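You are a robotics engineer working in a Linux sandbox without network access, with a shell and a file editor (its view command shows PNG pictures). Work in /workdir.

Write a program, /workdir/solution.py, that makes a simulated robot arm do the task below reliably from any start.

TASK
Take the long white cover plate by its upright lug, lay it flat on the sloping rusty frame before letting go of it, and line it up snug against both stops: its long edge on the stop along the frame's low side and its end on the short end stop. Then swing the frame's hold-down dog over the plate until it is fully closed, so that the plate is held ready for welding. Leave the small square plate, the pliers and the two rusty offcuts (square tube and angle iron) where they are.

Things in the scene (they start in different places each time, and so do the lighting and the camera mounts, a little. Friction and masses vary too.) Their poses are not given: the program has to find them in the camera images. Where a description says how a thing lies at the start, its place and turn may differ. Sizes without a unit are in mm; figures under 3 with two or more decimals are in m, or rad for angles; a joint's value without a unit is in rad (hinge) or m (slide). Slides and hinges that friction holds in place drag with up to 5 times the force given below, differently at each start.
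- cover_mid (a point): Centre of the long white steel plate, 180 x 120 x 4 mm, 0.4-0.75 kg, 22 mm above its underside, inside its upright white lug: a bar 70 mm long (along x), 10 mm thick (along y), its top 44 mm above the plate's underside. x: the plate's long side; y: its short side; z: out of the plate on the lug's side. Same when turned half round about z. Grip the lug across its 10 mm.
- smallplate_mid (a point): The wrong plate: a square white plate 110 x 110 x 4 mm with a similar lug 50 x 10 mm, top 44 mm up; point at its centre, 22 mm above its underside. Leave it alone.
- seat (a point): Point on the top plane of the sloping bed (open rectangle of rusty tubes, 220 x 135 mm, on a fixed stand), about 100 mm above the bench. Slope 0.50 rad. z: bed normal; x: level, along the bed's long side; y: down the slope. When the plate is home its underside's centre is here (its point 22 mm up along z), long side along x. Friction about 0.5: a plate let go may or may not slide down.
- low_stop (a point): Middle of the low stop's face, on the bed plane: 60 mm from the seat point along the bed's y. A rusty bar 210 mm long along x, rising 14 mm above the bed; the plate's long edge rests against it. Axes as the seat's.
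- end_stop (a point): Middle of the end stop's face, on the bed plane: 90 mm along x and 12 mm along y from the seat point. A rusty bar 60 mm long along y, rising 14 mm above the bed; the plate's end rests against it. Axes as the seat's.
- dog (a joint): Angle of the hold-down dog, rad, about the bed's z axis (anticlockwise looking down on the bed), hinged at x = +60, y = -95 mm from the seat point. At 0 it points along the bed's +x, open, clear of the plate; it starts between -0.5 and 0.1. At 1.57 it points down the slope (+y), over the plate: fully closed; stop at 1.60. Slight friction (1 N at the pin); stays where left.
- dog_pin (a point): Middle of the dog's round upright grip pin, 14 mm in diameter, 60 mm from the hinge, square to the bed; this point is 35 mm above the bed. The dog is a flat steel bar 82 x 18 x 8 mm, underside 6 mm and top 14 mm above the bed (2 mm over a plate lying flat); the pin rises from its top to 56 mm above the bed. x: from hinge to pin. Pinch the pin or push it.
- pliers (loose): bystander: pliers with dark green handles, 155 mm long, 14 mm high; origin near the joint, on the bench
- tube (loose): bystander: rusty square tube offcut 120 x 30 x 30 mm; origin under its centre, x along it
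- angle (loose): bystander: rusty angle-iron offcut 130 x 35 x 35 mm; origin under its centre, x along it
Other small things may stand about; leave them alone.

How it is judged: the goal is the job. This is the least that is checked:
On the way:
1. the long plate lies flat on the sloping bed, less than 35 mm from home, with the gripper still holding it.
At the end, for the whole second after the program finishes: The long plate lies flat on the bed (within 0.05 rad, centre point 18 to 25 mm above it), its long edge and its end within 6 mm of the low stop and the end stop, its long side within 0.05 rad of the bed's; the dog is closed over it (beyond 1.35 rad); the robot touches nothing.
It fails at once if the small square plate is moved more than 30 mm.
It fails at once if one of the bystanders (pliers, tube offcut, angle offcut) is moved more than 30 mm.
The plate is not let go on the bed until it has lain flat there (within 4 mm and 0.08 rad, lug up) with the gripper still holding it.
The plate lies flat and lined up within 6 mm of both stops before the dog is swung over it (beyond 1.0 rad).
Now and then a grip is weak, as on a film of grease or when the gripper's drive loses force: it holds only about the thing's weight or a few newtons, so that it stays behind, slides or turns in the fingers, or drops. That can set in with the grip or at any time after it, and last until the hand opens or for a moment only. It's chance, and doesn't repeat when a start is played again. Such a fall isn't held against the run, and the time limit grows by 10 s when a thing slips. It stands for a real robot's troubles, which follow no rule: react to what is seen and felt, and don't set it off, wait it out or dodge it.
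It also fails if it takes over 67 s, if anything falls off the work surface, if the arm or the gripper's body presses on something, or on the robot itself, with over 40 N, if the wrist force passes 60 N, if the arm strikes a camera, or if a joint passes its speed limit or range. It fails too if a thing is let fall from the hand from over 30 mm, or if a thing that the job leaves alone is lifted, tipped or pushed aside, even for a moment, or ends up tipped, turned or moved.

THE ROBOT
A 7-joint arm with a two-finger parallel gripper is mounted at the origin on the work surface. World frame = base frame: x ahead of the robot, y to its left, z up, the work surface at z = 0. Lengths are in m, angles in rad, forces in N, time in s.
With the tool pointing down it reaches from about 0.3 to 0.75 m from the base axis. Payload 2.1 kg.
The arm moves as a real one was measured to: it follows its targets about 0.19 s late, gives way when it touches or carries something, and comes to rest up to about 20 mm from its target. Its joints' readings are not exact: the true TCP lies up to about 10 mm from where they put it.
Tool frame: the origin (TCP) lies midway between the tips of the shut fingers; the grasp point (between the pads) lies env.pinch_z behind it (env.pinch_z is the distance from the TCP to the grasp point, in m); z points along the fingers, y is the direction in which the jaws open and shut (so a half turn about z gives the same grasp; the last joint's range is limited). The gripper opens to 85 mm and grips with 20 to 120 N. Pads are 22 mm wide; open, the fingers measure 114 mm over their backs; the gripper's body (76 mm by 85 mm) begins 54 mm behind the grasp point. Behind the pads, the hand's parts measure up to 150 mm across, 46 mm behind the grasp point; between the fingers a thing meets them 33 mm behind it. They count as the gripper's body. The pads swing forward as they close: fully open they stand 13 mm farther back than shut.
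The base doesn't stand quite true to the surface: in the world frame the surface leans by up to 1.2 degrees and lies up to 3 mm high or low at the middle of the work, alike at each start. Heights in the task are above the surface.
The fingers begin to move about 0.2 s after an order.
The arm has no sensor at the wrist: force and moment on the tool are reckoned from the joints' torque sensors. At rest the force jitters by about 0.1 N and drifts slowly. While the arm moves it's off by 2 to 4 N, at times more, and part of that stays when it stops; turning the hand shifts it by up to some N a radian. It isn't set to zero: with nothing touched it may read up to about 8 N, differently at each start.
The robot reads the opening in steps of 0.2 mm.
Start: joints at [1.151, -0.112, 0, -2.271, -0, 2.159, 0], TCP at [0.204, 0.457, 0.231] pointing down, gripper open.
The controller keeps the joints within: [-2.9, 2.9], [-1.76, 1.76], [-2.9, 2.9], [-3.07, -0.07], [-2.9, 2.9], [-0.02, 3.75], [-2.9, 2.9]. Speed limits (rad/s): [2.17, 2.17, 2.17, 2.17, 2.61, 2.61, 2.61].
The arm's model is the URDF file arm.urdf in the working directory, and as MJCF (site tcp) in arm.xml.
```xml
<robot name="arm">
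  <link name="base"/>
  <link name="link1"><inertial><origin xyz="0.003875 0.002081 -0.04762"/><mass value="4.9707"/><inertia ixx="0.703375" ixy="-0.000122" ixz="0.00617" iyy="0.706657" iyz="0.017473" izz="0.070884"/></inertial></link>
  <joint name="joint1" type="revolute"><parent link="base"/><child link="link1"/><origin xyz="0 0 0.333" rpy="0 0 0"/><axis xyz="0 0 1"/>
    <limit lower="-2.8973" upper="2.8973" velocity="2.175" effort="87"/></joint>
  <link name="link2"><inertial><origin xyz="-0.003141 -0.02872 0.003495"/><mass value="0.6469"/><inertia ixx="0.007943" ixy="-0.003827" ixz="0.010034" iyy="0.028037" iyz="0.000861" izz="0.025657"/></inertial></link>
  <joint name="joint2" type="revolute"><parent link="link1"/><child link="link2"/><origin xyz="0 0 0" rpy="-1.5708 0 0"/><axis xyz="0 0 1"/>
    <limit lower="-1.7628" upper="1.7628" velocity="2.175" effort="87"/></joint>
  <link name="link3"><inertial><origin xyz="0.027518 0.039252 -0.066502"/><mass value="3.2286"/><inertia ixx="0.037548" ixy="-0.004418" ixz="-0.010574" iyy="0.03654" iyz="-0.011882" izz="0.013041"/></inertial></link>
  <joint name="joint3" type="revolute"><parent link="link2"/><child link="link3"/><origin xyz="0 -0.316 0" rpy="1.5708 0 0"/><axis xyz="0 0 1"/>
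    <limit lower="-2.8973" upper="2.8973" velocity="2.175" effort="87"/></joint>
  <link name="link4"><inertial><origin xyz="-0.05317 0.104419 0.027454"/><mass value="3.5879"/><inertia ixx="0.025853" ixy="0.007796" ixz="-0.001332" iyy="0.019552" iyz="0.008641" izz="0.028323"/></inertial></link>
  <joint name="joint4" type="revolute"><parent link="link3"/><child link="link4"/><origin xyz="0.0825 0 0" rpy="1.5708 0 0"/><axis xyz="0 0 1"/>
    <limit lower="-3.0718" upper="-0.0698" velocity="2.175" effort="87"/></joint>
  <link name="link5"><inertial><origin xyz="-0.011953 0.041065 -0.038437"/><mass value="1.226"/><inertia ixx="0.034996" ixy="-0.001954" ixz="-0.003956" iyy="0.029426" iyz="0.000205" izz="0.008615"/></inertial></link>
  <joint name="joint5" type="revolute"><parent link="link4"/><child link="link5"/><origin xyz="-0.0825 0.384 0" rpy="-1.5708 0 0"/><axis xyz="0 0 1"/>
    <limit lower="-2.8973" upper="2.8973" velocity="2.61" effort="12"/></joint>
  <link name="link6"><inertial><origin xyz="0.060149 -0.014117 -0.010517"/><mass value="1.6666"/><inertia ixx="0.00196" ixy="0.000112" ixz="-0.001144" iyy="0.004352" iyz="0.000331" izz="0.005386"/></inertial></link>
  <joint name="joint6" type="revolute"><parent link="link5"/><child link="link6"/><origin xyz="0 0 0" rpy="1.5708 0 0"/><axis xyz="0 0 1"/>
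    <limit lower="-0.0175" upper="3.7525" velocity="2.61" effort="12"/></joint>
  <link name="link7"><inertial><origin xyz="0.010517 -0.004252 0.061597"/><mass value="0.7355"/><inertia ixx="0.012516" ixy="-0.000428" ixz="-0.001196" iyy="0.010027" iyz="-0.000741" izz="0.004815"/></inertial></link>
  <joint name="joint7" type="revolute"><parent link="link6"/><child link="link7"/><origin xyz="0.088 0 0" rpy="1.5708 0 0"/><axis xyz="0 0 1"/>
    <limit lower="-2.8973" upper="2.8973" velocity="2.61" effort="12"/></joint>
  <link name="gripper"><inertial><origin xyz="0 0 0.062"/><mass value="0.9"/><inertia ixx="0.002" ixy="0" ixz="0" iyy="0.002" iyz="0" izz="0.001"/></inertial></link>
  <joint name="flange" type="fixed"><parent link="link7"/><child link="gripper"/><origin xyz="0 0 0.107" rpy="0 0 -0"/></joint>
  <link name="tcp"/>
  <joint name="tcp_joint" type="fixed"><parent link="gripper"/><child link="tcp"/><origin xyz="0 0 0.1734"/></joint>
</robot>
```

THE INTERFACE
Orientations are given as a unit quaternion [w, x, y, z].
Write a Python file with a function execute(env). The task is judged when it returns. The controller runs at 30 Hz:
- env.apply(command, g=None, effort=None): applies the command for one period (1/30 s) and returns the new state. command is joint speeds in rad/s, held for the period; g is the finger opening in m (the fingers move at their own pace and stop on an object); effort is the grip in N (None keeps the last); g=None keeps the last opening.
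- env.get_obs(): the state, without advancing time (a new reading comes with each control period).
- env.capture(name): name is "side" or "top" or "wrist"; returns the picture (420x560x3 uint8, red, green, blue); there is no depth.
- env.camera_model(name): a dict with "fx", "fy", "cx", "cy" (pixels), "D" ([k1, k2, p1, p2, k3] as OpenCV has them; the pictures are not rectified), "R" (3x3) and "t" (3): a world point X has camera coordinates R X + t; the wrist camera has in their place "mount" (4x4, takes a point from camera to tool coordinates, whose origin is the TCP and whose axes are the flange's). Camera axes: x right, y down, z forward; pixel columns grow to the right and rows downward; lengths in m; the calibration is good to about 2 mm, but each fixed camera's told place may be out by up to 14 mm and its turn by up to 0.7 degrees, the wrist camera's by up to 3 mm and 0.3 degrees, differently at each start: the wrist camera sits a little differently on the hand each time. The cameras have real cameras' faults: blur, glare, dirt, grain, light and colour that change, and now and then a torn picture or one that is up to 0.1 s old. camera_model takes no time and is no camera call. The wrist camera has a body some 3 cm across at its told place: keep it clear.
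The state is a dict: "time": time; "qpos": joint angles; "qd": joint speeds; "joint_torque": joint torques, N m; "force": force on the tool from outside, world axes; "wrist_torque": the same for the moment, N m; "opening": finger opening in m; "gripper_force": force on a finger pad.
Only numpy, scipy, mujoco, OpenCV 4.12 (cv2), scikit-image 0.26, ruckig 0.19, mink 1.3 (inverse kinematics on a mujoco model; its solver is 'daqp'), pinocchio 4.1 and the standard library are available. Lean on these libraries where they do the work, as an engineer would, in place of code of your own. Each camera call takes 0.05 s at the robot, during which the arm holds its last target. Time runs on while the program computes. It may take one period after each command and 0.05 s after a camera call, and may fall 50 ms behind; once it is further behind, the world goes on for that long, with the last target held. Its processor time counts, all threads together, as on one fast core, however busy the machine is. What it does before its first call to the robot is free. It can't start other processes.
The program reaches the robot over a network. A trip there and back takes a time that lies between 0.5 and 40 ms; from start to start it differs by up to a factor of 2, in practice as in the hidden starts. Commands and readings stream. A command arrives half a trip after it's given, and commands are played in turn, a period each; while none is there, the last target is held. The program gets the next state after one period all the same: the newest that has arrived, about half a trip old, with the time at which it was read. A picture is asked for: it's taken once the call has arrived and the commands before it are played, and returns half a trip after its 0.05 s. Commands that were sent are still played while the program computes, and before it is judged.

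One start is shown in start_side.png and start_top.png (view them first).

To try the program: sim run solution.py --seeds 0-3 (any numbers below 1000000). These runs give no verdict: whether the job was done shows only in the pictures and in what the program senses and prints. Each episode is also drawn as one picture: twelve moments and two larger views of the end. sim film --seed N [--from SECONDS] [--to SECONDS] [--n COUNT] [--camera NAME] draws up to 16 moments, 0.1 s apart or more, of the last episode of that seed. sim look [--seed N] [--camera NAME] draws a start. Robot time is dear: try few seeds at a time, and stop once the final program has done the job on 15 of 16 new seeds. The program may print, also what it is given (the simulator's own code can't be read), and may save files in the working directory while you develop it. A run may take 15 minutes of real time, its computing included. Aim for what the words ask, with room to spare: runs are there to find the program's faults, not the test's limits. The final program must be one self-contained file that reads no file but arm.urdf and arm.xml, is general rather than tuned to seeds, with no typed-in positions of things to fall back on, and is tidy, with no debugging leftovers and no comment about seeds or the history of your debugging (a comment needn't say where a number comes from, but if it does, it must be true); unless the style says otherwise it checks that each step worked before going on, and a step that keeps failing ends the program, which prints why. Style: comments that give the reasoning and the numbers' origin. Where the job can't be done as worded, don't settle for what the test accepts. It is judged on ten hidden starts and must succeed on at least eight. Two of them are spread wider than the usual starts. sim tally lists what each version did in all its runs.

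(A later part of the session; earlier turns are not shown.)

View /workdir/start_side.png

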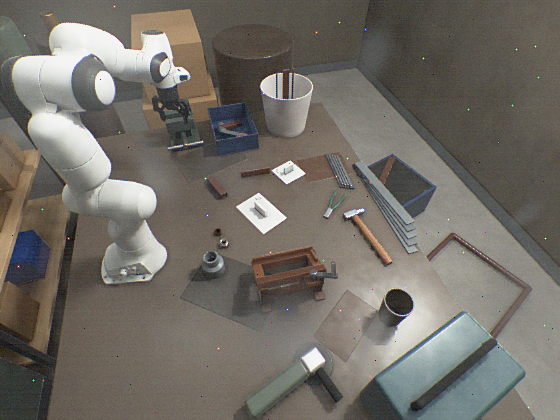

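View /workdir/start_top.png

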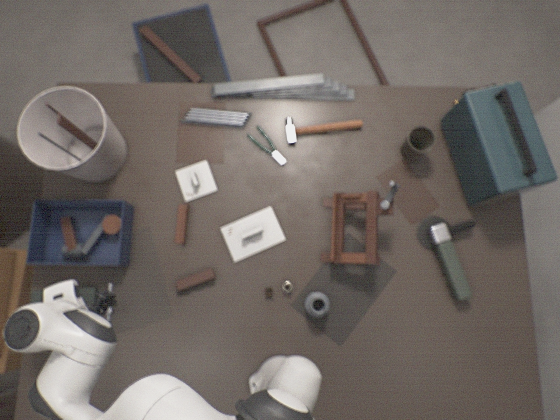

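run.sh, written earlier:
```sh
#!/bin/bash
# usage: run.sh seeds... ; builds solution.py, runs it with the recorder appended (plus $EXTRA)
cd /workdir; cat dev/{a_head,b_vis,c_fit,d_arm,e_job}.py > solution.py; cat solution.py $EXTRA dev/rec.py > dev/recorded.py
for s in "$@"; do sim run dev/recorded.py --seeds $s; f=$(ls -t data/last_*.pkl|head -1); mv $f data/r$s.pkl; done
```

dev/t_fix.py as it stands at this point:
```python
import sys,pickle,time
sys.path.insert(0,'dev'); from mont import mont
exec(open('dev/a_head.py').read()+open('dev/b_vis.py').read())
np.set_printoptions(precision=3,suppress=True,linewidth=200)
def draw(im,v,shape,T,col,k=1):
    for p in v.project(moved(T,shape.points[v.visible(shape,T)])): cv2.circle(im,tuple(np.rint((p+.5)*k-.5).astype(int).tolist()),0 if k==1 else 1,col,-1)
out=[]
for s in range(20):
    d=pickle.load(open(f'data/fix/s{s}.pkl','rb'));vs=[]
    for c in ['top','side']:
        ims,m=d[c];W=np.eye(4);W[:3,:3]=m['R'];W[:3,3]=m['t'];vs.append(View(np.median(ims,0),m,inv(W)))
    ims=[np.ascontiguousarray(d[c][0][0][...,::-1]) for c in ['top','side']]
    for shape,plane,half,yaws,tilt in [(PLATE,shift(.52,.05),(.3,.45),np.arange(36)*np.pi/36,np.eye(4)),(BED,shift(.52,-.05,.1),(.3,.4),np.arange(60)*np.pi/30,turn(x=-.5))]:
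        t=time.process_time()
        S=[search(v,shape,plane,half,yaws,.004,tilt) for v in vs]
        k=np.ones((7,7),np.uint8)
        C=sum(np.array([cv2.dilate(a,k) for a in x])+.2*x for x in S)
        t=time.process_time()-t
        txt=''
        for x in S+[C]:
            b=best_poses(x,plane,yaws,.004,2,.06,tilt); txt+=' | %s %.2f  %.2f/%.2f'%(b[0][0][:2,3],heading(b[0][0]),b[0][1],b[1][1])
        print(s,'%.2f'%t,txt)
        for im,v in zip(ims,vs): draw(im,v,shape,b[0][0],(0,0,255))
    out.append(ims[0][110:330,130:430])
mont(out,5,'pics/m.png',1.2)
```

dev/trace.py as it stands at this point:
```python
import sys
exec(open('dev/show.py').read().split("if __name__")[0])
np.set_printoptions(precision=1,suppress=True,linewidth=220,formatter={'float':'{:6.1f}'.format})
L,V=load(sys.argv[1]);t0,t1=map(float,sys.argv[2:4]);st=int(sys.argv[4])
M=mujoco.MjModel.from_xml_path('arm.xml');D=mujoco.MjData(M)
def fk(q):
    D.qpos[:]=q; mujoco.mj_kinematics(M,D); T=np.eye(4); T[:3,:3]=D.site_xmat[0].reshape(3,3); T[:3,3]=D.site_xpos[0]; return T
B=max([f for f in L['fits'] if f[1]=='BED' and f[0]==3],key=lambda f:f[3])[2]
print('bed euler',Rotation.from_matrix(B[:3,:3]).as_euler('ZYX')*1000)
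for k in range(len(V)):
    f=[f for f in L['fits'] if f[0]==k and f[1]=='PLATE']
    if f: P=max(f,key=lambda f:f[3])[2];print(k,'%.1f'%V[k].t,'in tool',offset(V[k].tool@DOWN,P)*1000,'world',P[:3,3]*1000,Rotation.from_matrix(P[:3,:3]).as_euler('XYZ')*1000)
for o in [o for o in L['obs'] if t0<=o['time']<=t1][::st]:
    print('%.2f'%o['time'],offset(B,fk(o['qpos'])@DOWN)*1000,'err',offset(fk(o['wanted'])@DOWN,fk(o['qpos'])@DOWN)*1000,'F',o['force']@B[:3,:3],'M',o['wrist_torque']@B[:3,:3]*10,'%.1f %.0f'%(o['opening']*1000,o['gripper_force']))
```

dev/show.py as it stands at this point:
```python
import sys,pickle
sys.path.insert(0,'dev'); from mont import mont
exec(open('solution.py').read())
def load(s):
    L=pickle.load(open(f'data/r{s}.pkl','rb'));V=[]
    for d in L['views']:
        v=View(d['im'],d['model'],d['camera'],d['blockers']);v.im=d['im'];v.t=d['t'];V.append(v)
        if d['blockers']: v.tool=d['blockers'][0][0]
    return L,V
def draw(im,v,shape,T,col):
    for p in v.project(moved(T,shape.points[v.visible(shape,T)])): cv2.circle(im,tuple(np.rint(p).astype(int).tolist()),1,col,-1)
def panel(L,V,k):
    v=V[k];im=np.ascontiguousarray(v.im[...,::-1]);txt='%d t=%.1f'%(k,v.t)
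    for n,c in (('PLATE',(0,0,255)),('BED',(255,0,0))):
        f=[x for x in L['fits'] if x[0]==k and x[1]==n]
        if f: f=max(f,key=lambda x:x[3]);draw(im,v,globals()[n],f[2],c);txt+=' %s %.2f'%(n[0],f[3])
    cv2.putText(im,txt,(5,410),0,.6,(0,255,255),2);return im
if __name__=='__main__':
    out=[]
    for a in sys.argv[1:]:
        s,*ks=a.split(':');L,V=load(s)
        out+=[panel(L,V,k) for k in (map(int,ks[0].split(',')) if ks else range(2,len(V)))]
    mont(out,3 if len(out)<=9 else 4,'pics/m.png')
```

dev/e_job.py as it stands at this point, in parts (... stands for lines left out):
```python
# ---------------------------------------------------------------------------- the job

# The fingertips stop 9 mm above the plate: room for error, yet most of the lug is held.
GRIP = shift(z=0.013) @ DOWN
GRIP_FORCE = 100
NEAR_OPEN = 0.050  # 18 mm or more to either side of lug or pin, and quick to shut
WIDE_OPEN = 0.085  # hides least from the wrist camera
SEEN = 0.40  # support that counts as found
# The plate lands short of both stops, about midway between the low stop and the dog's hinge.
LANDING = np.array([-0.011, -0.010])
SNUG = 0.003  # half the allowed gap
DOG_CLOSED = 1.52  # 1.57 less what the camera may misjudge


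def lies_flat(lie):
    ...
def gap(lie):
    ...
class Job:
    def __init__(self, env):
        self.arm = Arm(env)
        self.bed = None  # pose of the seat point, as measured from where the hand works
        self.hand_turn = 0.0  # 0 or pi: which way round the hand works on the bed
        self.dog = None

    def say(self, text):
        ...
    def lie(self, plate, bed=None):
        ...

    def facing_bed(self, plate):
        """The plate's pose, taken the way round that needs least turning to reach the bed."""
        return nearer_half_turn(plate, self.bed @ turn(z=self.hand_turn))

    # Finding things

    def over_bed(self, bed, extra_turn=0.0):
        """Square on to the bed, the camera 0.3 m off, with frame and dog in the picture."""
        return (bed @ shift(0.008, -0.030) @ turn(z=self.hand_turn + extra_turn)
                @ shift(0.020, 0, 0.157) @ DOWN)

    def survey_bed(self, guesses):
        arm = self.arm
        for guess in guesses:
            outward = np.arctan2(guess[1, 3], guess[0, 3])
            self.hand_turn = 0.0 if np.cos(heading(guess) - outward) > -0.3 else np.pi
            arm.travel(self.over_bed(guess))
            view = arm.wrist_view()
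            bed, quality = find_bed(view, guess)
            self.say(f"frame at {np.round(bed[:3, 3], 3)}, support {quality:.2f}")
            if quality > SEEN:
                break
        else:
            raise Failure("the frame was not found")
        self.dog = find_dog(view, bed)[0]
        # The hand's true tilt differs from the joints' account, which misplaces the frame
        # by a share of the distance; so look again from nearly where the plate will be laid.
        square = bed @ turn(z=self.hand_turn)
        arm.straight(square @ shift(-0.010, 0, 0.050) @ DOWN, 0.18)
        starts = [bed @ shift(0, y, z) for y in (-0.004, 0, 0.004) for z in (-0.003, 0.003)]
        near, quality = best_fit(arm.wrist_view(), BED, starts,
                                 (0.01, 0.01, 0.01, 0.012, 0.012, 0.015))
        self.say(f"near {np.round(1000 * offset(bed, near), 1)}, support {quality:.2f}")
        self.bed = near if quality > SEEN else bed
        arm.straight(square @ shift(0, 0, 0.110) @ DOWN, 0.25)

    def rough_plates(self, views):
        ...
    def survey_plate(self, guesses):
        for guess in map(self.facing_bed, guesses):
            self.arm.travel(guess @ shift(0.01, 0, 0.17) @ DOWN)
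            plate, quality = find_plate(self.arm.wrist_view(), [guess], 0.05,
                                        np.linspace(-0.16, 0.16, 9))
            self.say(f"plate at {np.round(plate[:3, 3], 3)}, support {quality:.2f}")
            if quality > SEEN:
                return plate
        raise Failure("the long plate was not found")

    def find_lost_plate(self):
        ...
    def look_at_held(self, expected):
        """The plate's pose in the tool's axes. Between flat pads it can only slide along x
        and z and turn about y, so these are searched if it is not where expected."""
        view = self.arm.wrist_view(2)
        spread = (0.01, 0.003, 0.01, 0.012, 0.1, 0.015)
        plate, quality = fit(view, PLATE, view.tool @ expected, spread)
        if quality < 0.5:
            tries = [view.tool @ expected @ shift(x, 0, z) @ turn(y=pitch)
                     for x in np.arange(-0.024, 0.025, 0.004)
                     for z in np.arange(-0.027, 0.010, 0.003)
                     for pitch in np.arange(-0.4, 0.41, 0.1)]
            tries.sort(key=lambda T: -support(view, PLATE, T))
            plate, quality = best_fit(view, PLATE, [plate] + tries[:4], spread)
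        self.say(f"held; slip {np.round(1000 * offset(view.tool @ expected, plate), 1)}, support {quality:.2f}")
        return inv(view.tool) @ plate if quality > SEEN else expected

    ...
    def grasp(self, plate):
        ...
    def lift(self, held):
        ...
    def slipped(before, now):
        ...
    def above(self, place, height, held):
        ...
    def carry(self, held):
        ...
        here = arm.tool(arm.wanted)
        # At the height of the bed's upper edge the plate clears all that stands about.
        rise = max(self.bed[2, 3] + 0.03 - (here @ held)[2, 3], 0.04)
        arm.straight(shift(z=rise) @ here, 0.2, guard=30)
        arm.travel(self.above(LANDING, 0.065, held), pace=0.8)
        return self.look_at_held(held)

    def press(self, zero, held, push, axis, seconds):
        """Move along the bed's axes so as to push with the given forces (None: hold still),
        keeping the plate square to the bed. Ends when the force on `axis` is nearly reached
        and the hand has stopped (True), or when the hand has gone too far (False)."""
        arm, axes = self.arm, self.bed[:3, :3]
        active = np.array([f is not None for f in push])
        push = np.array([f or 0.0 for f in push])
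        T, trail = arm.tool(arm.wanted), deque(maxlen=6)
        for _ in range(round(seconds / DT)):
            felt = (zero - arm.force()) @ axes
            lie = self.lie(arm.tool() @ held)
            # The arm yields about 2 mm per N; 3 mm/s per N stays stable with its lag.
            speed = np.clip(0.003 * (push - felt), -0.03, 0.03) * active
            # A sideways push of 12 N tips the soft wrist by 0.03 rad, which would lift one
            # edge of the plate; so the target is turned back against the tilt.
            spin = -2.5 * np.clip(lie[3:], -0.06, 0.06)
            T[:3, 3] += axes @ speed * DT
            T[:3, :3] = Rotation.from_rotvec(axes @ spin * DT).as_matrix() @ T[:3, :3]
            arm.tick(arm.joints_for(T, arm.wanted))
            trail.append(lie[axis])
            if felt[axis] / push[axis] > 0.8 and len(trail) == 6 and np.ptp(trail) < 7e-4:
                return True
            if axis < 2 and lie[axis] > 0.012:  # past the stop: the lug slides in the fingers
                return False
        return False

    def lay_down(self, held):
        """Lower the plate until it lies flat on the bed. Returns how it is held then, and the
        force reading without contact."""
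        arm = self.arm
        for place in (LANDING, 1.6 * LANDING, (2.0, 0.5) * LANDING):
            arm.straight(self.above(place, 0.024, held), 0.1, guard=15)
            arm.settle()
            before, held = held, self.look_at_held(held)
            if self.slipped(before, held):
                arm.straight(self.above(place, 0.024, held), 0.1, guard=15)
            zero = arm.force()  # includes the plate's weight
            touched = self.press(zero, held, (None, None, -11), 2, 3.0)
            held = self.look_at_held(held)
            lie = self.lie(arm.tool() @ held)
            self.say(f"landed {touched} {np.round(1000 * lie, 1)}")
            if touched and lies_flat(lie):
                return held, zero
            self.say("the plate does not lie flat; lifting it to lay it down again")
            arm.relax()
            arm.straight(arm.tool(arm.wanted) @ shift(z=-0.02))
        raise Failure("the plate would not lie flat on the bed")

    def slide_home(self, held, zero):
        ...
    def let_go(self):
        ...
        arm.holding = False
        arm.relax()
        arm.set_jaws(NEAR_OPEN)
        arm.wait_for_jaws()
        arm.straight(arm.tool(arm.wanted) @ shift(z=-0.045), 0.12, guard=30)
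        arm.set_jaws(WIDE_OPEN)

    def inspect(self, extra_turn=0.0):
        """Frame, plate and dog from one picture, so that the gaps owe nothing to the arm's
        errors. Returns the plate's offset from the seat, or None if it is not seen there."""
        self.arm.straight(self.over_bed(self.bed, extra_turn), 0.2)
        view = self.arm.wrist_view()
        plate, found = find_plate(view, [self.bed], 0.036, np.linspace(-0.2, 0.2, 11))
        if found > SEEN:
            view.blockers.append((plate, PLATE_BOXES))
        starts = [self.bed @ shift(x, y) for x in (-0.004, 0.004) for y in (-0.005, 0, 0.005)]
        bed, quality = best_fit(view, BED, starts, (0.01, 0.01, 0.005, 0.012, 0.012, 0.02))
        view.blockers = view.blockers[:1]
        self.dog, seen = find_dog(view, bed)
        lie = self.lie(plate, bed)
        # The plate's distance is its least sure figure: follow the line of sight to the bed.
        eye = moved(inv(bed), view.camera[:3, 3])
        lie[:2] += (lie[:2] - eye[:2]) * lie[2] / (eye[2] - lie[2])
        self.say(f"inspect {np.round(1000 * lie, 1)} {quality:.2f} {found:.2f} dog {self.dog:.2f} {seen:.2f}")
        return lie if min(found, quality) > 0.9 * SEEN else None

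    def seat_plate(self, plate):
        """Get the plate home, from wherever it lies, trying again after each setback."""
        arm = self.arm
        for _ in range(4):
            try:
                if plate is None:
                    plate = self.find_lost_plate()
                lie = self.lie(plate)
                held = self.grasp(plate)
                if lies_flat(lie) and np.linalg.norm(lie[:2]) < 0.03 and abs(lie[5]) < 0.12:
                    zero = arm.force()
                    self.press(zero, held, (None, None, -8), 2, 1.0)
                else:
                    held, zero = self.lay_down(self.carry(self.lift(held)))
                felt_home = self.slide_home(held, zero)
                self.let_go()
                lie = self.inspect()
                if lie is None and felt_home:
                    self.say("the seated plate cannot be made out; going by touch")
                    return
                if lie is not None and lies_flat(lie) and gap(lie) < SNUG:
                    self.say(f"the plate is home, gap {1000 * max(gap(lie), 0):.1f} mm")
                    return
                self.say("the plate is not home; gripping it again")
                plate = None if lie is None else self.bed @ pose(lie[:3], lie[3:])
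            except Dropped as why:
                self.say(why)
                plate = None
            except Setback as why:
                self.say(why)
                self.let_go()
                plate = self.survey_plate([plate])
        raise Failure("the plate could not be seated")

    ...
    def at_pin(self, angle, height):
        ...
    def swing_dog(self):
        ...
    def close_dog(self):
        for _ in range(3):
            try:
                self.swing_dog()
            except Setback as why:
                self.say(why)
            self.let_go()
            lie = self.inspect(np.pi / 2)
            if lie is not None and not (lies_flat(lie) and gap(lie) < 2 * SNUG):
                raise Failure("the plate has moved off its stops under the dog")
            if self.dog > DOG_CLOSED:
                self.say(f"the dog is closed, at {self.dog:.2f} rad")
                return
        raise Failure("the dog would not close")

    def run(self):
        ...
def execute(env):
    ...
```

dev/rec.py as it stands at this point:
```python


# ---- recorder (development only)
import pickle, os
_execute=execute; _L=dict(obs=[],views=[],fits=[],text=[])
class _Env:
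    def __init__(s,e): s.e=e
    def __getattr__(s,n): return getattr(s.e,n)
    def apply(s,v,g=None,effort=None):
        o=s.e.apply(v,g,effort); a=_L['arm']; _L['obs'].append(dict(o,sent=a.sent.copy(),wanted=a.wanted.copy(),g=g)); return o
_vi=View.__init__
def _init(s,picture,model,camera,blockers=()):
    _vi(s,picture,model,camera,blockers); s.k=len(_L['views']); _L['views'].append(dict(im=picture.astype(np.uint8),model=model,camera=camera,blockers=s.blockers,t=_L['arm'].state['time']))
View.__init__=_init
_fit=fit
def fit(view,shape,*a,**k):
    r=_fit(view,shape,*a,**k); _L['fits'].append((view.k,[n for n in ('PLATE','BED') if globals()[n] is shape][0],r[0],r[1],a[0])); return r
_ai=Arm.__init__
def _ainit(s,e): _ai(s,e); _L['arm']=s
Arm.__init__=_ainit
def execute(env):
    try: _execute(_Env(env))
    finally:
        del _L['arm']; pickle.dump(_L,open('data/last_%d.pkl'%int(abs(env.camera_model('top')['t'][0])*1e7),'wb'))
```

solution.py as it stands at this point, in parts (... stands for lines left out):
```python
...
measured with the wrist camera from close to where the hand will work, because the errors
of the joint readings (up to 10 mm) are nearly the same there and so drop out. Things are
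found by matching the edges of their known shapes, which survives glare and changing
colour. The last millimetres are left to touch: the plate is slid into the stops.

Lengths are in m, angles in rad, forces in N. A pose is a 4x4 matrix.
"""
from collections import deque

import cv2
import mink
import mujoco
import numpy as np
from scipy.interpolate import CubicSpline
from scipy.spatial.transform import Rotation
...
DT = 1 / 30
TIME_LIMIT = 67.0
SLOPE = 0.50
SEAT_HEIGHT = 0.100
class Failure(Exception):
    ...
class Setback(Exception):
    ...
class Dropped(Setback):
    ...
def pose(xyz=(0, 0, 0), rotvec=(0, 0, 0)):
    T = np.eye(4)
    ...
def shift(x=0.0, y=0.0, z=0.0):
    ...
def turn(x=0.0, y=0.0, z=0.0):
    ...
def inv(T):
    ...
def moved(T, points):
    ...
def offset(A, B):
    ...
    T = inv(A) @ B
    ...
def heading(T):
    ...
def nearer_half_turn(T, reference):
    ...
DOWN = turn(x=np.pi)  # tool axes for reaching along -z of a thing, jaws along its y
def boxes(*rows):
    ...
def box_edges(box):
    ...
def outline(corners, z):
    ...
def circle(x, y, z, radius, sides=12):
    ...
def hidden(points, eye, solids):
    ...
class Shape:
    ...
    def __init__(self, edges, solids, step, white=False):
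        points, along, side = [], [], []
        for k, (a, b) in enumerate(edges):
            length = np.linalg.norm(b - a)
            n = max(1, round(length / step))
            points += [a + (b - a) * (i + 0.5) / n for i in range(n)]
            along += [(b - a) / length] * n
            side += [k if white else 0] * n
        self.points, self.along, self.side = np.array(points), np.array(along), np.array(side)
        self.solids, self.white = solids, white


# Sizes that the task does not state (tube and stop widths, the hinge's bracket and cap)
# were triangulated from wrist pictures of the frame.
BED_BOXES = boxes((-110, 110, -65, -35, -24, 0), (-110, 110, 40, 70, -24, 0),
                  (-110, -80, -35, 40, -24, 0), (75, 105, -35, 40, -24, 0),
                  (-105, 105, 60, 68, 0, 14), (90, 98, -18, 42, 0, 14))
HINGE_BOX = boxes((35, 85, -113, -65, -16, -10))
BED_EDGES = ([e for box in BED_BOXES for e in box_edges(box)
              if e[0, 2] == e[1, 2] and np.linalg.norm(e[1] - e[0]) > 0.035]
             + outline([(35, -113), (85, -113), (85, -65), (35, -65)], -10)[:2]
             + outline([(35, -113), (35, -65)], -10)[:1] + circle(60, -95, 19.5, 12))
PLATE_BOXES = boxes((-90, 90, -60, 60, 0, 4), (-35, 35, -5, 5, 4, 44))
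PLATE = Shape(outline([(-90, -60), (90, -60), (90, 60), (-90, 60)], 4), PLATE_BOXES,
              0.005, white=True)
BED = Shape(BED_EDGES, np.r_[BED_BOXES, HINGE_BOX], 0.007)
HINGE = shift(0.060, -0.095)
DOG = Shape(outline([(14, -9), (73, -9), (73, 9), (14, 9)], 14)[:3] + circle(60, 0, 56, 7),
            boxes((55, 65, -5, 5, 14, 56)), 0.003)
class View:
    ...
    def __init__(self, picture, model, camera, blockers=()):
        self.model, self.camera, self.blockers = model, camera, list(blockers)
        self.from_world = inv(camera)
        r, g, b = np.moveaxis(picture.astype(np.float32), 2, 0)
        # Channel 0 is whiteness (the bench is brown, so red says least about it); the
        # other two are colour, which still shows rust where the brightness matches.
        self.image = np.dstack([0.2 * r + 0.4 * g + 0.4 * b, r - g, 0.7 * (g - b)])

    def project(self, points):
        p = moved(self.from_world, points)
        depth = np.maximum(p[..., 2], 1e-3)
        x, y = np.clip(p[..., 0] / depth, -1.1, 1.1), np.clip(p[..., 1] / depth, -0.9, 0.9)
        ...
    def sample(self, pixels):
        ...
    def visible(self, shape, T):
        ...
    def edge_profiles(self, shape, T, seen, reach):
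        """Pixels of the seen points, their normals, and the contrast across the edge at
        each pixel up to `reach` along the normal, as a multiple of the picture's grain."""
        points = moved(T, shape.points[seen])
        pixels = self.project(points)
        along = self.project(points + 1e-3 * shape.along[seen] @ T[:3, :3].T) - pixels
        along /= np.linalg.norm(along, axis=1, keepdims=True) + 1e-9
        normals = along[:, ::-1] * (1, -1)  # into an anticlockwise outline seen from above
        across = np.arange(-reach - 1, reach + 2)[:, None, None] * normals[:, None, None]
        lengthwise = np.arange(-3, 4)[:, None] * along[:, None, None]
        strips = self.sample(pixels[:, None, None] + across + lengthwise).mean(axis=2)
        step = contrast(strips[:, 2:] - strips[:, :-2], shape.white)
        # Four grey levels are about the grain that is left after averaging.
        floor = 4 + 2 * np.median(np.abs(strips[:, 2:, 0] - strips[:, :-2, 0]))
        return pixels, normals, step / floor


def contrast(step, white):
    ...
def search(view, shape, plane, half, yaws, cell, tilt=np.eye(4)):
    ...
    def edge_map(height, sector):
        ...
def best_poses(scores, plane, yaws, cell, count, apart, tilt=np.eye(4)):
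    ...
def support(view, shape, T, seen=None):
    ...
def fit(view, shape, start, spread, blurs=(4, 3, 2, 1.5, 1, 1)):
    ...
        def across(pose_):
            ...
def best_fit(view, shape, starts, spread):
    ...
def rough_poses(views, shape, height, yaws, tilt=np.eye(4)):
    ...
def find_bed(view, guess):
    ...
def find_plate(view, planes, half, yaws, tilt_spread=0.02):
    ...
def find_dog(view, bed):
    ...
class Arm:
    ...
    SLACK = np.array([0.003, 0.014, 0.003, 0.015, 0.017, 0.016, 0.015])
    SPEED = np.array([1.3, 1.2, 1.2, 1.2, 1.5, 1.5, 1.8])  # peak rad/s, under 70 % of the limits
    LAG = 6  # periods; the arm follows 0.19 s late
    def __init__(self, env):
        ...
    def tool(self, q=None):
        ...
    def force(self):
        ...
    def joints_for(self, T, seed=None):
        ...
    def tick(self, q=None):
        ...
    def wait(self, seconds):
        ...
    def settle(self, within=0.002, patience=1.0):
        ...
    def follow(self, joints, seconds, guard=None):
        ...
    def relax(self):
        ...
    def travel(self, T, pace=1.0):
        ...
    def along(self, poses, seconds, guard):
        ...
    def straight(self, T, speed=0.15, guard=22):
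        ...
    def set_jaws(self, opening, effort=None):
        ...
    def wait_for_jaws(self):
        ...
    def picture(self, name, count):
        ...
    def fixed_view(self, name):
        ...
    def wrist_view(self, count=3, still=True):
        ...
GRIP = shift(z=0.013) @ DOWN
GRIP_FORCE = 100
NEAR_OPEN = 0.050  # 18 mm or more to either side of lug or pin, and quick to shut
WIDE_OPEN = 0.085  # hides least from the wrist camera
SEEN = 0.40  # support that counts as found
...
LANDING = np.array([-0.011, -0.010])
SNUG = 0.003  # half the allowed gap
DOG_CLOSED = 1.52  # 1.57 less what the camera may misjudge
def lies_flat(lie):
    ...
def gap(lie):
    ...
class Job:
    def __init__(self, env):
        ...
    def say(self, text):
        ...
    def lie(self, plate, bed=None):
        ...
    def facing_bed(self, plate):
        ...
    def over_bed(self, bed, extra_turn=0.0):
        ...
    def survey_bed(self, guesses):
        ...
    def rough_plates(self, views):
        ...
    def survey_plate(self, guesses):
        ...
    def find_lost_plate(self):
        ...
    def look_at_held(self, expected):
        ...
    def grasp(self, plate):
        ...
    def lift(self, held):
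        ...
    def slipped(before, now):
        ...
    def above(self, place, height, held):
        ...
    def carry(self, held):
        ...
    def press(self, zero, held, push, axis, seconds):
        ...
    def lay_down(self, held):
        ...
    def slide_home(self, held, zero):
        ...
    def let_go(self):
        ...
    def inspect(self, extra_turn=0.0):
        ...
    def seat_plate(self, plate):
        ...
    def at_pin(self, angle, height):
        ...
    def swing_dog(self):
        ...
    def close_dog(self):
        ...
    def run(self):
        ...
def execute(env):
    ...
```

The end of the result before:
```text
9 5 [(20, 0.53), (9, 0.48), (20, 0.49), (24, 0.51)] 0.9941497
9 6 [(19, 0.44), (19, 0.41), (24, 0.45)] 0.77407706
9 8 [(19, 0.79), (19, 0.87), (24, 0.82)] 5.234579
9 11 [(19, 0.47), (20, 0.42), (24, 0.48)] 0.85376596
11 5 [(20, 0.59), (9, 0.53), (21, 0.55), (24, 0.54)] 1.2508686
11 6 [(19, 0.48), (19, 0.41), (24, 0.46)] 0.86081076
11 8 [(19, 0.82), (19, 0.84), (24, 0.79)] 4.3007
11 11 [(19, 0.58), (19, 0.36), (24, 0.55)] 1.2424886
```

```bash
cd /workdir; python - <<'E'
s=open('dev/b_vis.py').read()
s=s.replace('''0.7 * (g - b)])
''','''0.7 * (g - b)])
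        # The contrast that counts as half an edge: a faint shading plus the picture's grain.
        rows = cv2.blur(self.image[..., 0], (7, 1))[:, ::4]
        self.grain = 5 + 3 * float(np.median(np.abs(rows[2:] - rows[:-2])))
        self.ignored = None
''')
s=s.replace('''        # Four grey levels are about the grain that is left after averaging.
        floor = 4 + 2 * np.median(np.abs(strips[:, 2:, 0] - strips[:, :-2, 0]))
        return pixels, normals, step / floor
''','''        if self.ignored is not None:
            where = (pixels[:, None] + across[:, 1:-1, 0]).astype(np.float32)
            step *= 1 - cv2.remap(self.ignored, where, None, cv2.INTER_LINEAR)
        return pixels, normals, step / self.grain

    def without_plate(self, plate):
        """This view, blind to the plate: its outline is far stronger than the frame's edges
        beside it and would draw them to itself."""
        view = copy.copy(self)
        view.blockers = self.blockers + [(plate, PLATE_BOXES)]
        view.ignored = np.zeros(self.image.shape[:2], np.float32)
        rim = np.rint(self.project(moved(plate, PLATE.points))).astype(np.int32)
        cv2.polylines(view.ignored, [rim], True, 1.0, thickness=4)
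        return view
''')
s=s.replace('''np.linalg.norm(e[1] - e[0]) > 0.035]''','''np.linalg.norm(e[1] - e[0]) > 0.02]''')
open('dev/b_vis.py','w').write(s)
s=open('dev/a_head.py').read().replace("from collections","import copy\nfrom collections");open('dev/a_head.py','w').write(s)
E
cat dev/{a_head,b_vis,c_fit,d_arm,e_job}.py > solution.py
python - <<'E'
import sys;sys.argv=['x']
exec(open('dev/show.py').read().split("if __name__")[0])
np.set_printoptions(precision=2,suppress=True,linewidth=200)
rng=np.random.default_rng(0)
for s in (9,11):
  L,V=load(s)
  best=lambda k,n:max([f for f in L['fits'] if f[0]==k and f[1]==n],key=lambda f:f[3])[2]
  print('plate',[round(support(V[k],PLATE,best(k,'PLATE')),2) for k in range(4,14)],[round(v.grain,1) for v in V])
  far,q=find_bed(V[2],best(2,'BED'));print('bed',q,support(V[3],BED,best(3,'BED')),find_dog(V[2],far))
  print('false bed',[round(find_bed(V[k],G)[1],2) for k,G in [(2,far@shift(0,.09)),(2,far@shift(0,-.09)),(2,far@shift(.08,0)),(4,shift(*best(4,'PLATE')[:3,3])@turn(x=-.5)),(2,shift(*far[:3,3])@turn(z=3.14)@turn(x=-.5))]])
  print('false plate',[round(find_plate(V[k],[G],.05,np.linspace(-.16,.16,9))[1],2) for k,G in [(2,far),(4,best(4,'PLATE')@shift(.0,.1)),(4,best(4,'PLATE')@turn(z=1.57)),(4,best(4,'PLATE')@shift(-.08,0))]])
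  for k in (12,13):
    P=best(k,'PLATE');v=V[k].without_plate(P)
    for d in (-.004,0,.004):
      B,q=fit(v,BED,far@shift(0,d),(0.005,0.005,0.003,0.01,0.01,0.01));print(k,offset(far,B)*1000,offset(B,nearer_half_turn(P,B))*1000,round(q,2),np.array(find_dog(V[k],B)))
E
```

```text
plate [0.93, 0.91, 0.88, 0.9, 0.93, 0.88, 0.85, 0.88, 0.92, 0.91] [19.1, 9.0, 8.4, 8.5, 7.6, 7.5, 7.5, 7.5, 7.6, 7.7, 7.7, 7.8, 7.6, 7.8]
bed 0.6787025332450867 0.6399120092391968 (np.float64(0.055000000000000604), np.float64(0.7310969531536102))
false bed [0.45, 0.4, 0.53, 0.2, 0.44]
false plate [0.68, 0.33, 0.28, 0.33]
12 [ 0.17 -0.16 -1.06 -7.56 -0.4  -3.02] [-0.78 -1.05  0.4   5.63 -6.23  1.94] 0.63 [0.06 0.68]
12 [ 0.1  -0.13 -0.96 -6.82 -0.98 -2.6 ] [-0.71 -1.07  0.31  4.88 -5.64  1.53] 0.62 [0.06 0.68]
12 [ 0.09 -0.11 -0.97 -6.64 -1.18 -2.5 ] [-0.71 -1.09  0.31  4.7  -5.45  1.43] 0.62 [0.06 0.68]
13 [ 1.11 -1.53  0.23  1.85 -4.6   0.6 ] [-0.01 -0.6   0.79 -0.52 15.24  0.24] 0.66 [1.62 0.76]
13 [ 1.11 -1.52  0.21  1.66 -4.62  0.55] [-0.02 -0.62  0.81 -0.33 15.27  0.29] 0.66 [1.62 0.76]
13 [ 1.11 -1.51  0.21  1.49 -4.58  0.53] [-0.01 -0.62  0.81 -0.16 15.22  0.31] 0.66 [1.62 0.76]
plate [0.95, 0.93, 0.91, 0.93, 0.96, 0.94, 0.93, 0.91, 0.94, 0.91] [9.5, 12.6, 9.7, 10.0, 8.0, 7.6, 7.5, 7.6, 7.9, 8.0, 8.1, 8.1, 8.3, 8.8]
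bed 0.7933708429336548 0.795462965965271 (np.float64(-0.13999999999999957), np.float64(0.8676269501447678))
false bed [0.42, 0.46, 0.62, 0.29, 0.46]
false plate [0.43, 0.39, 0.33, 0.29]
12 [ 0.21 -0.15  0.01 -3.75 -1.18  0.85] [ 0.03 -0.6   0.79  8.86  2.03 -0.16] 0.74 [-0.15  0.82]
12 [ 0.22 -0.14  0.01 -3.99 -1.05  0.94] [ 0.02 -0.62  0.8   9.11  1.91 -0.25] 0.74 [-0.15  0.82]
12 [ 0.22 -0.13 -0.   -4.05 -1.1   0.93] [ 0.02 -0.63  0.81  9.16  1.95 -0.24] 0.74 [-0.15  0.82]
13 [-1.59  1.31  0.76 -1.81  2.79  0.25] [-0.37 -0.65  0.8   6.43  1.63  1.7 ] 0.75 [1.62 0.73]
13 [-1.59  1.31  0.74 -1.91  2.78  0.22] [-0.36 -0.66  0.82  6.53  1.64  1.73] 0.75 [1.62 0.73]
13 [-1.57  1.36  0.76 -1.97  3.06 -0.11] [-0.38 -0.7   0.8   6.58  1.36  2.06] 0.75 [1.62 0.73]
```

```bash
cd /workdir; python - <<'E'
s=open('dev/e_job.py').read()
def rep(a,b,n=1):
    global s
    assert s.count(a)>=1,a
    s=s.replace(a,b)
rep('''SEEN = 0.40  # support that counts as found
''','''# Support that counts as found. In trial pictures the plate scored 0.85 or more and the frame
# 0.6 or more; clutter mostly scored under 0.45.
PLATE_SEEN, FRAME_SEEN = 0.60, 0.45
''')
rep('''        self.hand_turn = 0.0  # 0 or pi''','''        self.far_bed = None  # the same, as measured from the viewpoint `over_bed`
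        self.hand_turn = 0.0  # 0 or pi''')
rep("def over_bed(self, bed, extra_turn=0.0)","def over_bed(self, bed)");rep("self.hand_turn + extra_turn","self.hand_turn")
rep('''            if quality > SEEN:
                break''','''            if quality > FRAME_SEEN:
                break''')
rep("self.dog = find_dog(view, bed)[0]\n","self.far_bed = bed\n")
rep("near if quality > SEEN","near if quality > FRAME_SEEN")
rep('''        if quality > SEEN:
            return self.survey_plate''','''        if quality > 0.72:  # the bare frame, being of nearly the plate's size, can score 0.68
            return self.survey_plate''')
rep("if quality < 0.5:","if quality < 0.75:")
a=s.index("    def inspect");b=s.index("    def seat_plate")
s=s[:a]+'''    def inspect(self):
        """Frame, plate and dog from one picture, so that the gaps owe nothing to the arm's
        errors. Returns the plate's offset from the seat, or None if it is not seen there."""
        self.arm.straight(self.over_bed(self.far_bed), 0.2)
        view = self.arm.wrist_view()
        plate, found = find_plate(view, [self.far_bed], 0.036, np.linspace(-0.2, 0.2, 11))
        bed, quality = fit(view.without_plate(plate), BED, self.far_bed,
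                           (0.004, 0.004, 0.002, 0.01, 0.01, 0.01))
        if quality < FRAME_SEEN:
            bed = self.far_bed
        self.dog, seen = find_dog(view, bed)
        lie = self.lie(plate, bed)
        # The plate's distance is its least sure figure: follow the line of sight to the bed.
        eye = moved(inv(bed), view.camera[:3, 3])
        lie[:2] += (lie[:2] - eye[:2]) * lie[2] / (eye[2] - lie[2])
        self.say(f"inspect {np.round(1000 * lie, 1)} {quality:.2f} {found:.2f} dog {self.dog:.2f} {seen:.2f}")
        return lie if found > PLATE_SEEN else None

'''+s[b:]
rep("self.inspect(np.pi / 2)","self.inspect()")
s=s.replace("> SEEN","> PLATE_SEEN")
rep('''                lie = self.lie(plate)
                held = self.grasp(plate)
''','''                held = self.grasp(plate)
                lie = self.lie(arm.tool() @ held)
''')
rep('''    def press(self, zero, held, push, axis, seconds):
        """Move along the bed's axes so as to push with the given forces (None: hold still),
''','''    def press(self, zero, held, push, axis, seconds):
        """Move along the bed's axes so as to push with the given forces (None: stay in place),
''')
rep('''        T, trail = arm.tool(arm.wanted), deque(maxlen=6)
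''','''        T, trail = arm.tool(arm.wanted), deque(maxlen=6)
        start = self.lie(arm.tool() @ held)[:3]
''')
rep('''            speed = np.clip(0.003 * (push - felt), -0.03, 0.03) * active
''','''            speed = np.where(active, 0.003 * (push - felt), 2.5 * (start - lie[:3]))
            speed = np.clip(speed, -0.03, 0.03)
''')
open('dev/e_job.py','w').write(s)
s=open('dev/rec.py').read()
s=s.replace("wanted=a.wanted.copy(),g=g)); return o","wanted=a.wanted.copy(),g=g))\n        if o['time']>66 and len(_L['obs'])%60==0: _dump(s.e)\n        return o")
s=s[:s.index("    finally:")]+'''    finally: _dump(env)
def _dump(env): pickle.dump({k:v for k,v in _L.items() if k!='arm'},open('data/last_%d.pkl'%int(abs(env.camera_model('top')['t'][0])*1e7),'wb'))
'''
open('dev/rec.py','w').write(s)
E
dev/run.sh 7 1 2 3 4
```

```text
seed 7: ran (39.93 s, 2.06 s of it while the program computed)
  peaks (forces smoothed over 0.04 s; joint_speed as a share of its limit): {'wrist_N': 14.73, 'joint_speed': 0.53}
  printed:
      3.8 s  frame at [ 0.439 -0.074  0.102], support 0.77
      5.7 s  near [-3.2  4.4  2.1  1.3 -1.8  3.6], support 0.75
      8.6 s  plate at [ 0.698  0.188 -0.   ], support 0.95
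     13.3 s  held; slip [-1.6 -0.7  0.7 -1.  -7.   3.9], support 0.89
     14.5 s  held; slip [ 0.   0.2 -0.6 -0.3 -0.5 -0.2], support 0.91
     17.6 s  held; slip [ 0.2  0.2 -0.3 -0.   0.2  0.4], support 0.93
     19.8 s  held; slip [-0.2  0.1  0.6  0.2 -3.   0.8], support 0.93
     21.9 s  held; slip [-0.1  0.1 -0.   0.4  0.8 -0.9], support 0.91
     21.9 s  landed True [-10.   -7.6   0.3   0.9  -2.9  -0.8]
     25.0 s  held; slip [ -0.   -0.1   0.2  -0.8 -13.1   0.5], support 0.86
     25.0 s  seated (True, True); [-1.1 -0.1  1.  -9.7 -9.4  4.3]
     27.9 s  inspect [-0.3 -0.1  1.6 -3.7 -0.9 -0.6] 0.72 0.93 dog -0.20 0.77
     27.9 s  the plate is home, gap 0.4 mm
     38.5 s  inspect [-0.3 -0.1  1.6 -2.1 -0.1  0.5] 0.71 0.91 dog 1.60 0.79
     38.5 s  the dog is closed, at 1.60 rad
seed 7 drawn, picture: /workdir/pics/film_27_7.png
1 run
seed 1: ran (41.0 s, 2.16 s of it while the program computed)
  peaks (forces smoothed over 0.04 s; joint_speed as a share of its limit): {'wrist_N': 15.02, 'joint_speed': 0.58}
  printed:
      4.1 s  frame at [ 0.509 -0.22   0.104], support 0.72
      6.1 s  near [-1.9  7.2  3.3  2.4  0.8  9. ], support 0.64
      8.7 s  plate at [ 0.527  0.245 -0.003], support 0.94
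     13.5 s  held; slip [-0.8 -0.3  0.4  0.2  0.9  1.9], support 0.90
     14.7 s  held; slip [ 0.1  0.2 -0.5  0.7 -1.8  1.3], support 0.91
     17.5 s  held; slip [ 0.2  0.3 -0.3  0.5  1.6  0.1], support 0.94
     19.8 s  held; slip [-0.2  0.1  0.4  0.6 -1.3  0.6], support 0.93
     21.7 s  held; slip [-0.4  0.5  0.1  0.7  6.2  1. ], support 0.91
     21.7 s  landed True [-6.9 -7.7  2.5 -3.9  2.1 -0. ]
     26.0 s  held; slip [-0.1 -1.  -1.1 -0.3 -4.2  0.4], support 0.88
     26.0 s  seated (False, True); [-0.8 -1.3  2.2 -9.8  1.1  1. ]
     29.0 s  inspect [-0.6 -0.6  2.5  6.1  1.4  3.4] 0.69 0.93 dog -0.06 0.71
     29.0 s  the plate is home, gap 0.9 mm
     39.6 s  inspect [-0.7 -0.5  2.5  4.9 -0.2  4.2] 0.67 0.91 dog 1.63 0.70
     39.6 s  the dog is closed, at 1.63 rad
seed 1 drawn, picture: /workdir/pics/film_28_1.png
1 run
seed 2: ran (40.15 s, 2.07 s of it while the program computed)
  peaks (forces smoothed over 0.04 s; joint_speed as a share of its limit): {'wrist_N': 12.43, 'joint_speed': 0.58}
  printed:
      4.1 s  frame at [ 0.522 -0.218  0.105], support 0.74
      6.1 s  near [-0.8  6.9  1.3 10.6  4.3  4.6], support 0.68
      8.6 s  plate at [ 0.503  0.117 -0.001], support 0.95
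     13.4 s  held; slip [-1.   2.8  0.3  0.  -5.  -1.7], support 0.91
     14.6 s  held; slip [ 0.2  0.3 -0.3 -0.  -0.6  1.2], support 0.92
     17.5 s  held; slip [ 0.1  0.4 -0.4  0.5  1.4  0.7], support 0.95
     19.7 s  held; slip [-0.1  0.1  0.3  0.5 -0.5  0.4], support 0.93
     21.6 s  held; slip [-0.2  0.4  0.   0.4  6.7  0.9], support 0.91
     21.6 s  landed True [-8.5 -8.   0.4 -2.5 -0.3 -0.1]
     25.1 s  held; slip [-0.4 -1.6 -2.8 -0.3 -5.6  2.4], support 0.89
     25.1 s  seated (True, True); [-1.1 -1.3 -1.9 -7.9 -4.1  2.9]
     28.2 s  inspect [ -0.6  -1.1  -0.9 -11.2 -17.9   0.7] 0.64 0.94 dog 0.04 0.75
     28.2 s  the plate is home, gap 1.2 mm
     38.7 s  inspect [ -0.8  -1.1  -1.3  -7.9 -17.1   1.8] 0.63 0.92 dog 1.62 0.74
     38.7 s  the dog is closed, at 1.62 rad
seed 2 drawn, picture: /workdir/pics/film_29_2.png
1 run
seed 3: ran (41.24 s, 2.18 s of it while the program computed)
  peaks (forces smoothed over 0.04 s; joint_speed as a share of its limit): {'wrist_N': 16.94, 'joint_speed': 0.59}
  printed:
      4.1 s  frame at [ 0.435 -0.198  0.105], support 0.79
      6.2 s  near [-1.4  6.8  2.3 13.4  0.   6.5], support 0.71
      9.1 s  plate at [ 0.605  0.353 -0.004], support 0.95
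     14.0 s  held; slip [-0.4 -0.7  0.3 -0.5  1.1  0.1], support 0.90
     15.2 s  held; slip [ 0.1  0.3 -0.3 -0.3 -5.1  0.6], support 0.91
     18.4 s  held; slip [ 0.2  0.2 -0.3 -0.1  1.5  0.3], support 0.96
     20.6 s  held; slip [-0.2  0.1  0.6  0.4 -2.3  0.4], support 0.93
     22.7 s  held; slip [-0.3  0.4 -0.   0.9  5.2  1.5], support 0.92
     22.7 s  landed True [-7.5 -9.6  1.  -2.3 -0.8  2.2]
     26.2 s  held; slip [-0.1 -1.  -1.3 -0.4 -1.7  0.3], support 0.91
     26.2 s  seated (True, True); [-0.9 -0.3  0.2 -9.   1.1  2.3]
     29.2 s  inspect [ 0.  -0.4  0.9 -2.  -2.7 -0.5] 0.76 0.91 dog -0.14 0.84
     29.2 s  the plate is home, gap 0.4 mm
     39.8 s  inspect [-0.  -0.4  0.9 -0.4 -1.5  0.4] 0.74 0.89 dog 1.60 0.81
     39.8 s  the dog is closed, at 1.60 rad
seed 3 drawn, picture: /workdir/pics/film_30_3.png
1 run
seed 4: ran (40.25 s, 2.11 s of it while the program computed)
  peaks (forces smoothed over 0.04 s; joint_speed as a share of its limit): {'wrist_N': 13.64, 'joint_speed': 0.59}
  printed:
      4.2 s  frame at [ 0.475 -0.281  0.104], support 0.75
      6.1 s  near [-1.2  5.   1.8 12.3 -0.1  0.8], support 0.77
      8.7 s  plate at [ 0.636  0.256 -0.005], support 0.95
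     13.4 s  held; slip [ 1.5  0.1  0.7  0.3 -3.3  3.8], support 0.91
     14.5 s  held; slip [ 0.2  0.3 -0.5  0.2 -0.9  0.4], support 0.92
     17.5 s  held; slip [ 0.2  0.  -0.5 -0.7  1.3 -0.6], support 0.94
     19.8 s  held; slip [-0.2  0.2  0.6 -0.4 -2.1  1.8], support 0.91
     21.8 s  held; slip [-0.3 -0.  -0.1 -0.3  8.  -0.6], support 0.91
     21.8 s  landed True [-10.3  -6.3   0.1  -2.8   1.2  -2.2]
     25.2 s  held; slip [ 0.1 -0.3 -0.1  0.3 -4.7  2.5], support 0.91
     25.2 s  seated (True, True); [-1.   0.5 -0.1 -6.2 -0.4  4.4]
     28.2 s  inspect [ 0.  -0.3  0.8  1.4 -2.  -1.5] 0.72 0.94 dog -0.21 0.81
     28.2 s  the plate is home, gap 0.5 mm
     38.8 s  inspect [-0.1 -0.3  0.5  3.  -1.8 -2. ] 0.71 0.92 dog 1.62 0.75
     38.8 s  the dog is closed, at 1.62 rad
seed 4 drawn, picture: /workdir/pics/film_31_4.png
1 run
```

```bash
cd /workdir; python - <<'E'
s=open('dev/e_job.py').read()
def rep(a,b):
    global s
    assert s.count(a)>=1,a
    s=s.replace(a,b)
rep('''axis, seconds):
        """Move along the bed's axes so as to push with the given forces (None: stay in place),
        keeping the plate square to the bed. Ends when the force on `axis` is nearly reached
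        and the hand has stopped (True), or when the hand has gone too far (False)."""''','''axis, seconds, place=None):
        """Move along the bed's axes so as to push with the given forces, keeping the plate
        square to the bed; an axis without a force stays put, or goes to `place`. Ends when the
        force on `axis` is nearly reached and the hand has stopped (True), or when the hand
        has gone too far or too long (False)."""''')
rep('''        start = self.lie(arm.tool() @ held)[:3]
''','''        goal = self.lie(arm.tool() @ held)[:3] if place is None else np.r_[place, 0]
''')
rep("(start - lie[:3])","(goal - lie[:3])")
rep("(None, None, -11), 2, 3.0)","(None, None, -11), 2, 3.0, place)")
open('dev/e_job.py','w').write(s)
E
cat > dev/inj.tmpl <<'E'

_ji=Job.__init__
def _jinit(s,env):
    _ji(s,env); real=env.apply; st={'n':0}
    def apply(v,g=None,effort=None):
        a=s.arm
        if st['n']==0 and a.holding:
            T=a.tool(); d=np.linalg.norm(T[:2,3]-s.bed[:2,3]); z=T[2,3]
            if COND: st['n']=1; s.say('INJECT')
        if 0<st['n']<=TICKS: st['n']+=1; g=0.013
        return real(v,g,effort)
    env.apply=apply
Job.__init__=_jinit
E
inj(){ sed "s/COND/$2/;s/TICKS/$3/" dev/inj.tmpl > dev/inj.py; EXTRA=dev/inj.py dev/run.sh $1; }
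inj 5 "z>0.12" 12; inj 6 "d<0.2" 12; inj 8 "d<0.05" 12
```

```text
seed 5: ran (50.99 s, 2.29 s of it while the program computed)
  peaks (forces smoothed over 0.04 s; joint_speed as a share of its limit): {'wrist_N': 19.11, 'joint_speed': 0.56}
  printed:
      4.0 s  frame at [ 0.418 -0.126  0.099], support 0.74
      6.0 s  near [-3.3  4.9  2.8  8.6 -2.5  6.6], support 0.69
      8.7 s  plate at [ 0.438  0.081 -0.002], support 0.95
     13.3 s  held; slip [ 1.   0.1  0.6 -0.1  0.2 -1.5], support 0.89
     14.6 s  held; slip [-0.   0.1 -0.2 -0.4 -2.6 -0.4], support 0.91
     15.4 s  INJECT
     16.1 s  the plate has slipped out of the fingers
     18.4 s  plate at [ 0.44   0.074 -0.002], support 0.96
     23.7 s  held; slip [ 0.6 -0.2  0.5  0.2 -6.9 -3.8], support 0.89
     25.0 s  held; slip [-0.  -0.2 -0.2 -0.3 -1.3 -1.3], support 0.91
     28.1 s  held; slip [ 0.2  0.1 -0.4  0.7 -0.7  1.1], support 0.94
     30.2 s  held; slip [-0.2  0.1  0.6  0.5 -1.7  0.8], support 0.92
     32.1 s  held; slip [-0.1  0.4 -0.   0.1  2.4  1.9], support 0.90
     32.1 s  landed True [-8.3 -7.5  0.8  1.2 -2.4  6.2]
     36.1 s  held; slip [ 0.  -1.1 -1.2 -0.6 -6.3 -1.2], support 0.90
     36.1 s  seated (True, True); [-1.2 -0.6  0.4 -4.3 -0.2  0. ]
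     39.1 s  inspect [-0.7 -0.7  2.2  4.  -2.8  3.8] 0.74 0.94 dog 0.01 0.71
     39.1 s  the plate is home, gap 1.0 mm
     49.5 s  inspect [-0.7 -0.7  2.2  3.  -0.9  4.4] 0.73 0.92 dog 1.63 0.74
     49.5 s  the dog is closed, at 1.63 rad
seed 5 drawn, picture: /workdir/pics/film_32_5.png
1 run
seed 6: ran (27.94 s, 2.32 s of it while the program computed)
  peaks (forces smoothed over 0.04 s; joint_speed as a share of its limit): {'wrist_N': 6.25, 'joint_speed': 0.64}
  printed:
      4.0 s  frame at [ 0.435 -0.119  0.104], support 0.59
      6.0 s  near [-2.9  5.7  2.   6.7  0.9  1.5], support 0.55
      8.3 s  plate at [0.476 0.117 0.001], support 0.91
     13.0 s  held; slip [-0.7  2.5  0.3  0.8  0.4 -0.1], support 0.87
     14.3 s  held; slip [ 0.1  0.3 -0.3  0.1 -2.6  1. ], support 0.89
     15.7 s  INJECT
     16.4 s  the plate has slipped out of the fingers
     18.5 s  plate at [ 0.485  0.021 -0.001], support 0.51
     23.1 s  plate at [ 0.445  0.047 -0.025], support 0.41
     24.3 s  plate at [0.47  0.059 0.018], support 0.23
     26.6 s  plate at [ 0.674  0.309 -0.028], support 0.52
     26.6 s  giving up: the long plate was not found
seed 6 drawn, picture: /workdir/pics/film_33_6.png
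1 run
seed 8: ran (55.47 s, 2.39 s of it while the program computed)
  peaks (forces smoothed over 0.04 s; joint_speed as a share of its limit): {'wrist_N': 15.62, 'joint_speed': 0.58}
  printed:
      4.0 s  frame at [ 0.475 -0.098  0.103], support 0.83
      5.9 s  near [-0.8  5.1  2.4 15.3  1.7  1.6], support 0.81
      8.4 s  plate at [ 0.471  0.15  -0.001], support 0.95
     13.2 s  held; slip [-1.4  2.9 -0.   2.   0.7 -1.9], support 0.90
     14.4 s  held; slip [ 0.   0.5 -0.6  1.5 -2.9  0.7], support 0.92
     16.5 s  INJECT
     17.2 s  the plate has slipped out of the fingers
     19.3 s  plate at [ 0.496 -0.074  0.05 ], support 0.51
     23.8 s  plate at [ 0.442  0.092 -0.   ], support 0.95
     27.9 s  held; slip [ 0.2 -1.   0.7 -0.6 -3.1 -1.5], support 0.91
     29.2 s  held; slip [ 0.2  0.2 -0.2  0.1 -2.4 -0.1], support 0.92
     31.9 s  held; slip [ 0.2  0.2 -0.5  0.3  0.9  0.8], support 0.95
     34.0 s  held; slip [-0.2  0.2  0.3  0.4 -0.8  0.6], support 0.93
     36.3 s  held; slip [-0.6 -0.1  0.2  0.5 16.3  2.7], support 0.91
     36.3 s  landed True [ -5.5 -11.5   0.6  -3.9   1.9   1.5]
     40.2 s  held; slip [-0.  -0.3 -0.2  0.3 -2.6  2.9], support 0.89
     40.2 s  seated (True, True); [-1.   0.3 -0.2 -7.7  6.2  5.6]
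     43.2 s  inspect [ 0.2 -0.4  1.2 -1.4  4.4  0.8] 0.77 0.93 dog -0.38 0.78
     43.2 s  the plate is home, gap 0.4 mm
     54.0 s  inspect [ 0.1 -0.4  1.2 -2.1  5.   0.7] 0.75 0.91 dog 1.62 0.74
     54.0 s  the dog is closed, at 1.62 rad
seed 8 drawn, picture: /workdir/pics/film_34_8.png
1 run
```

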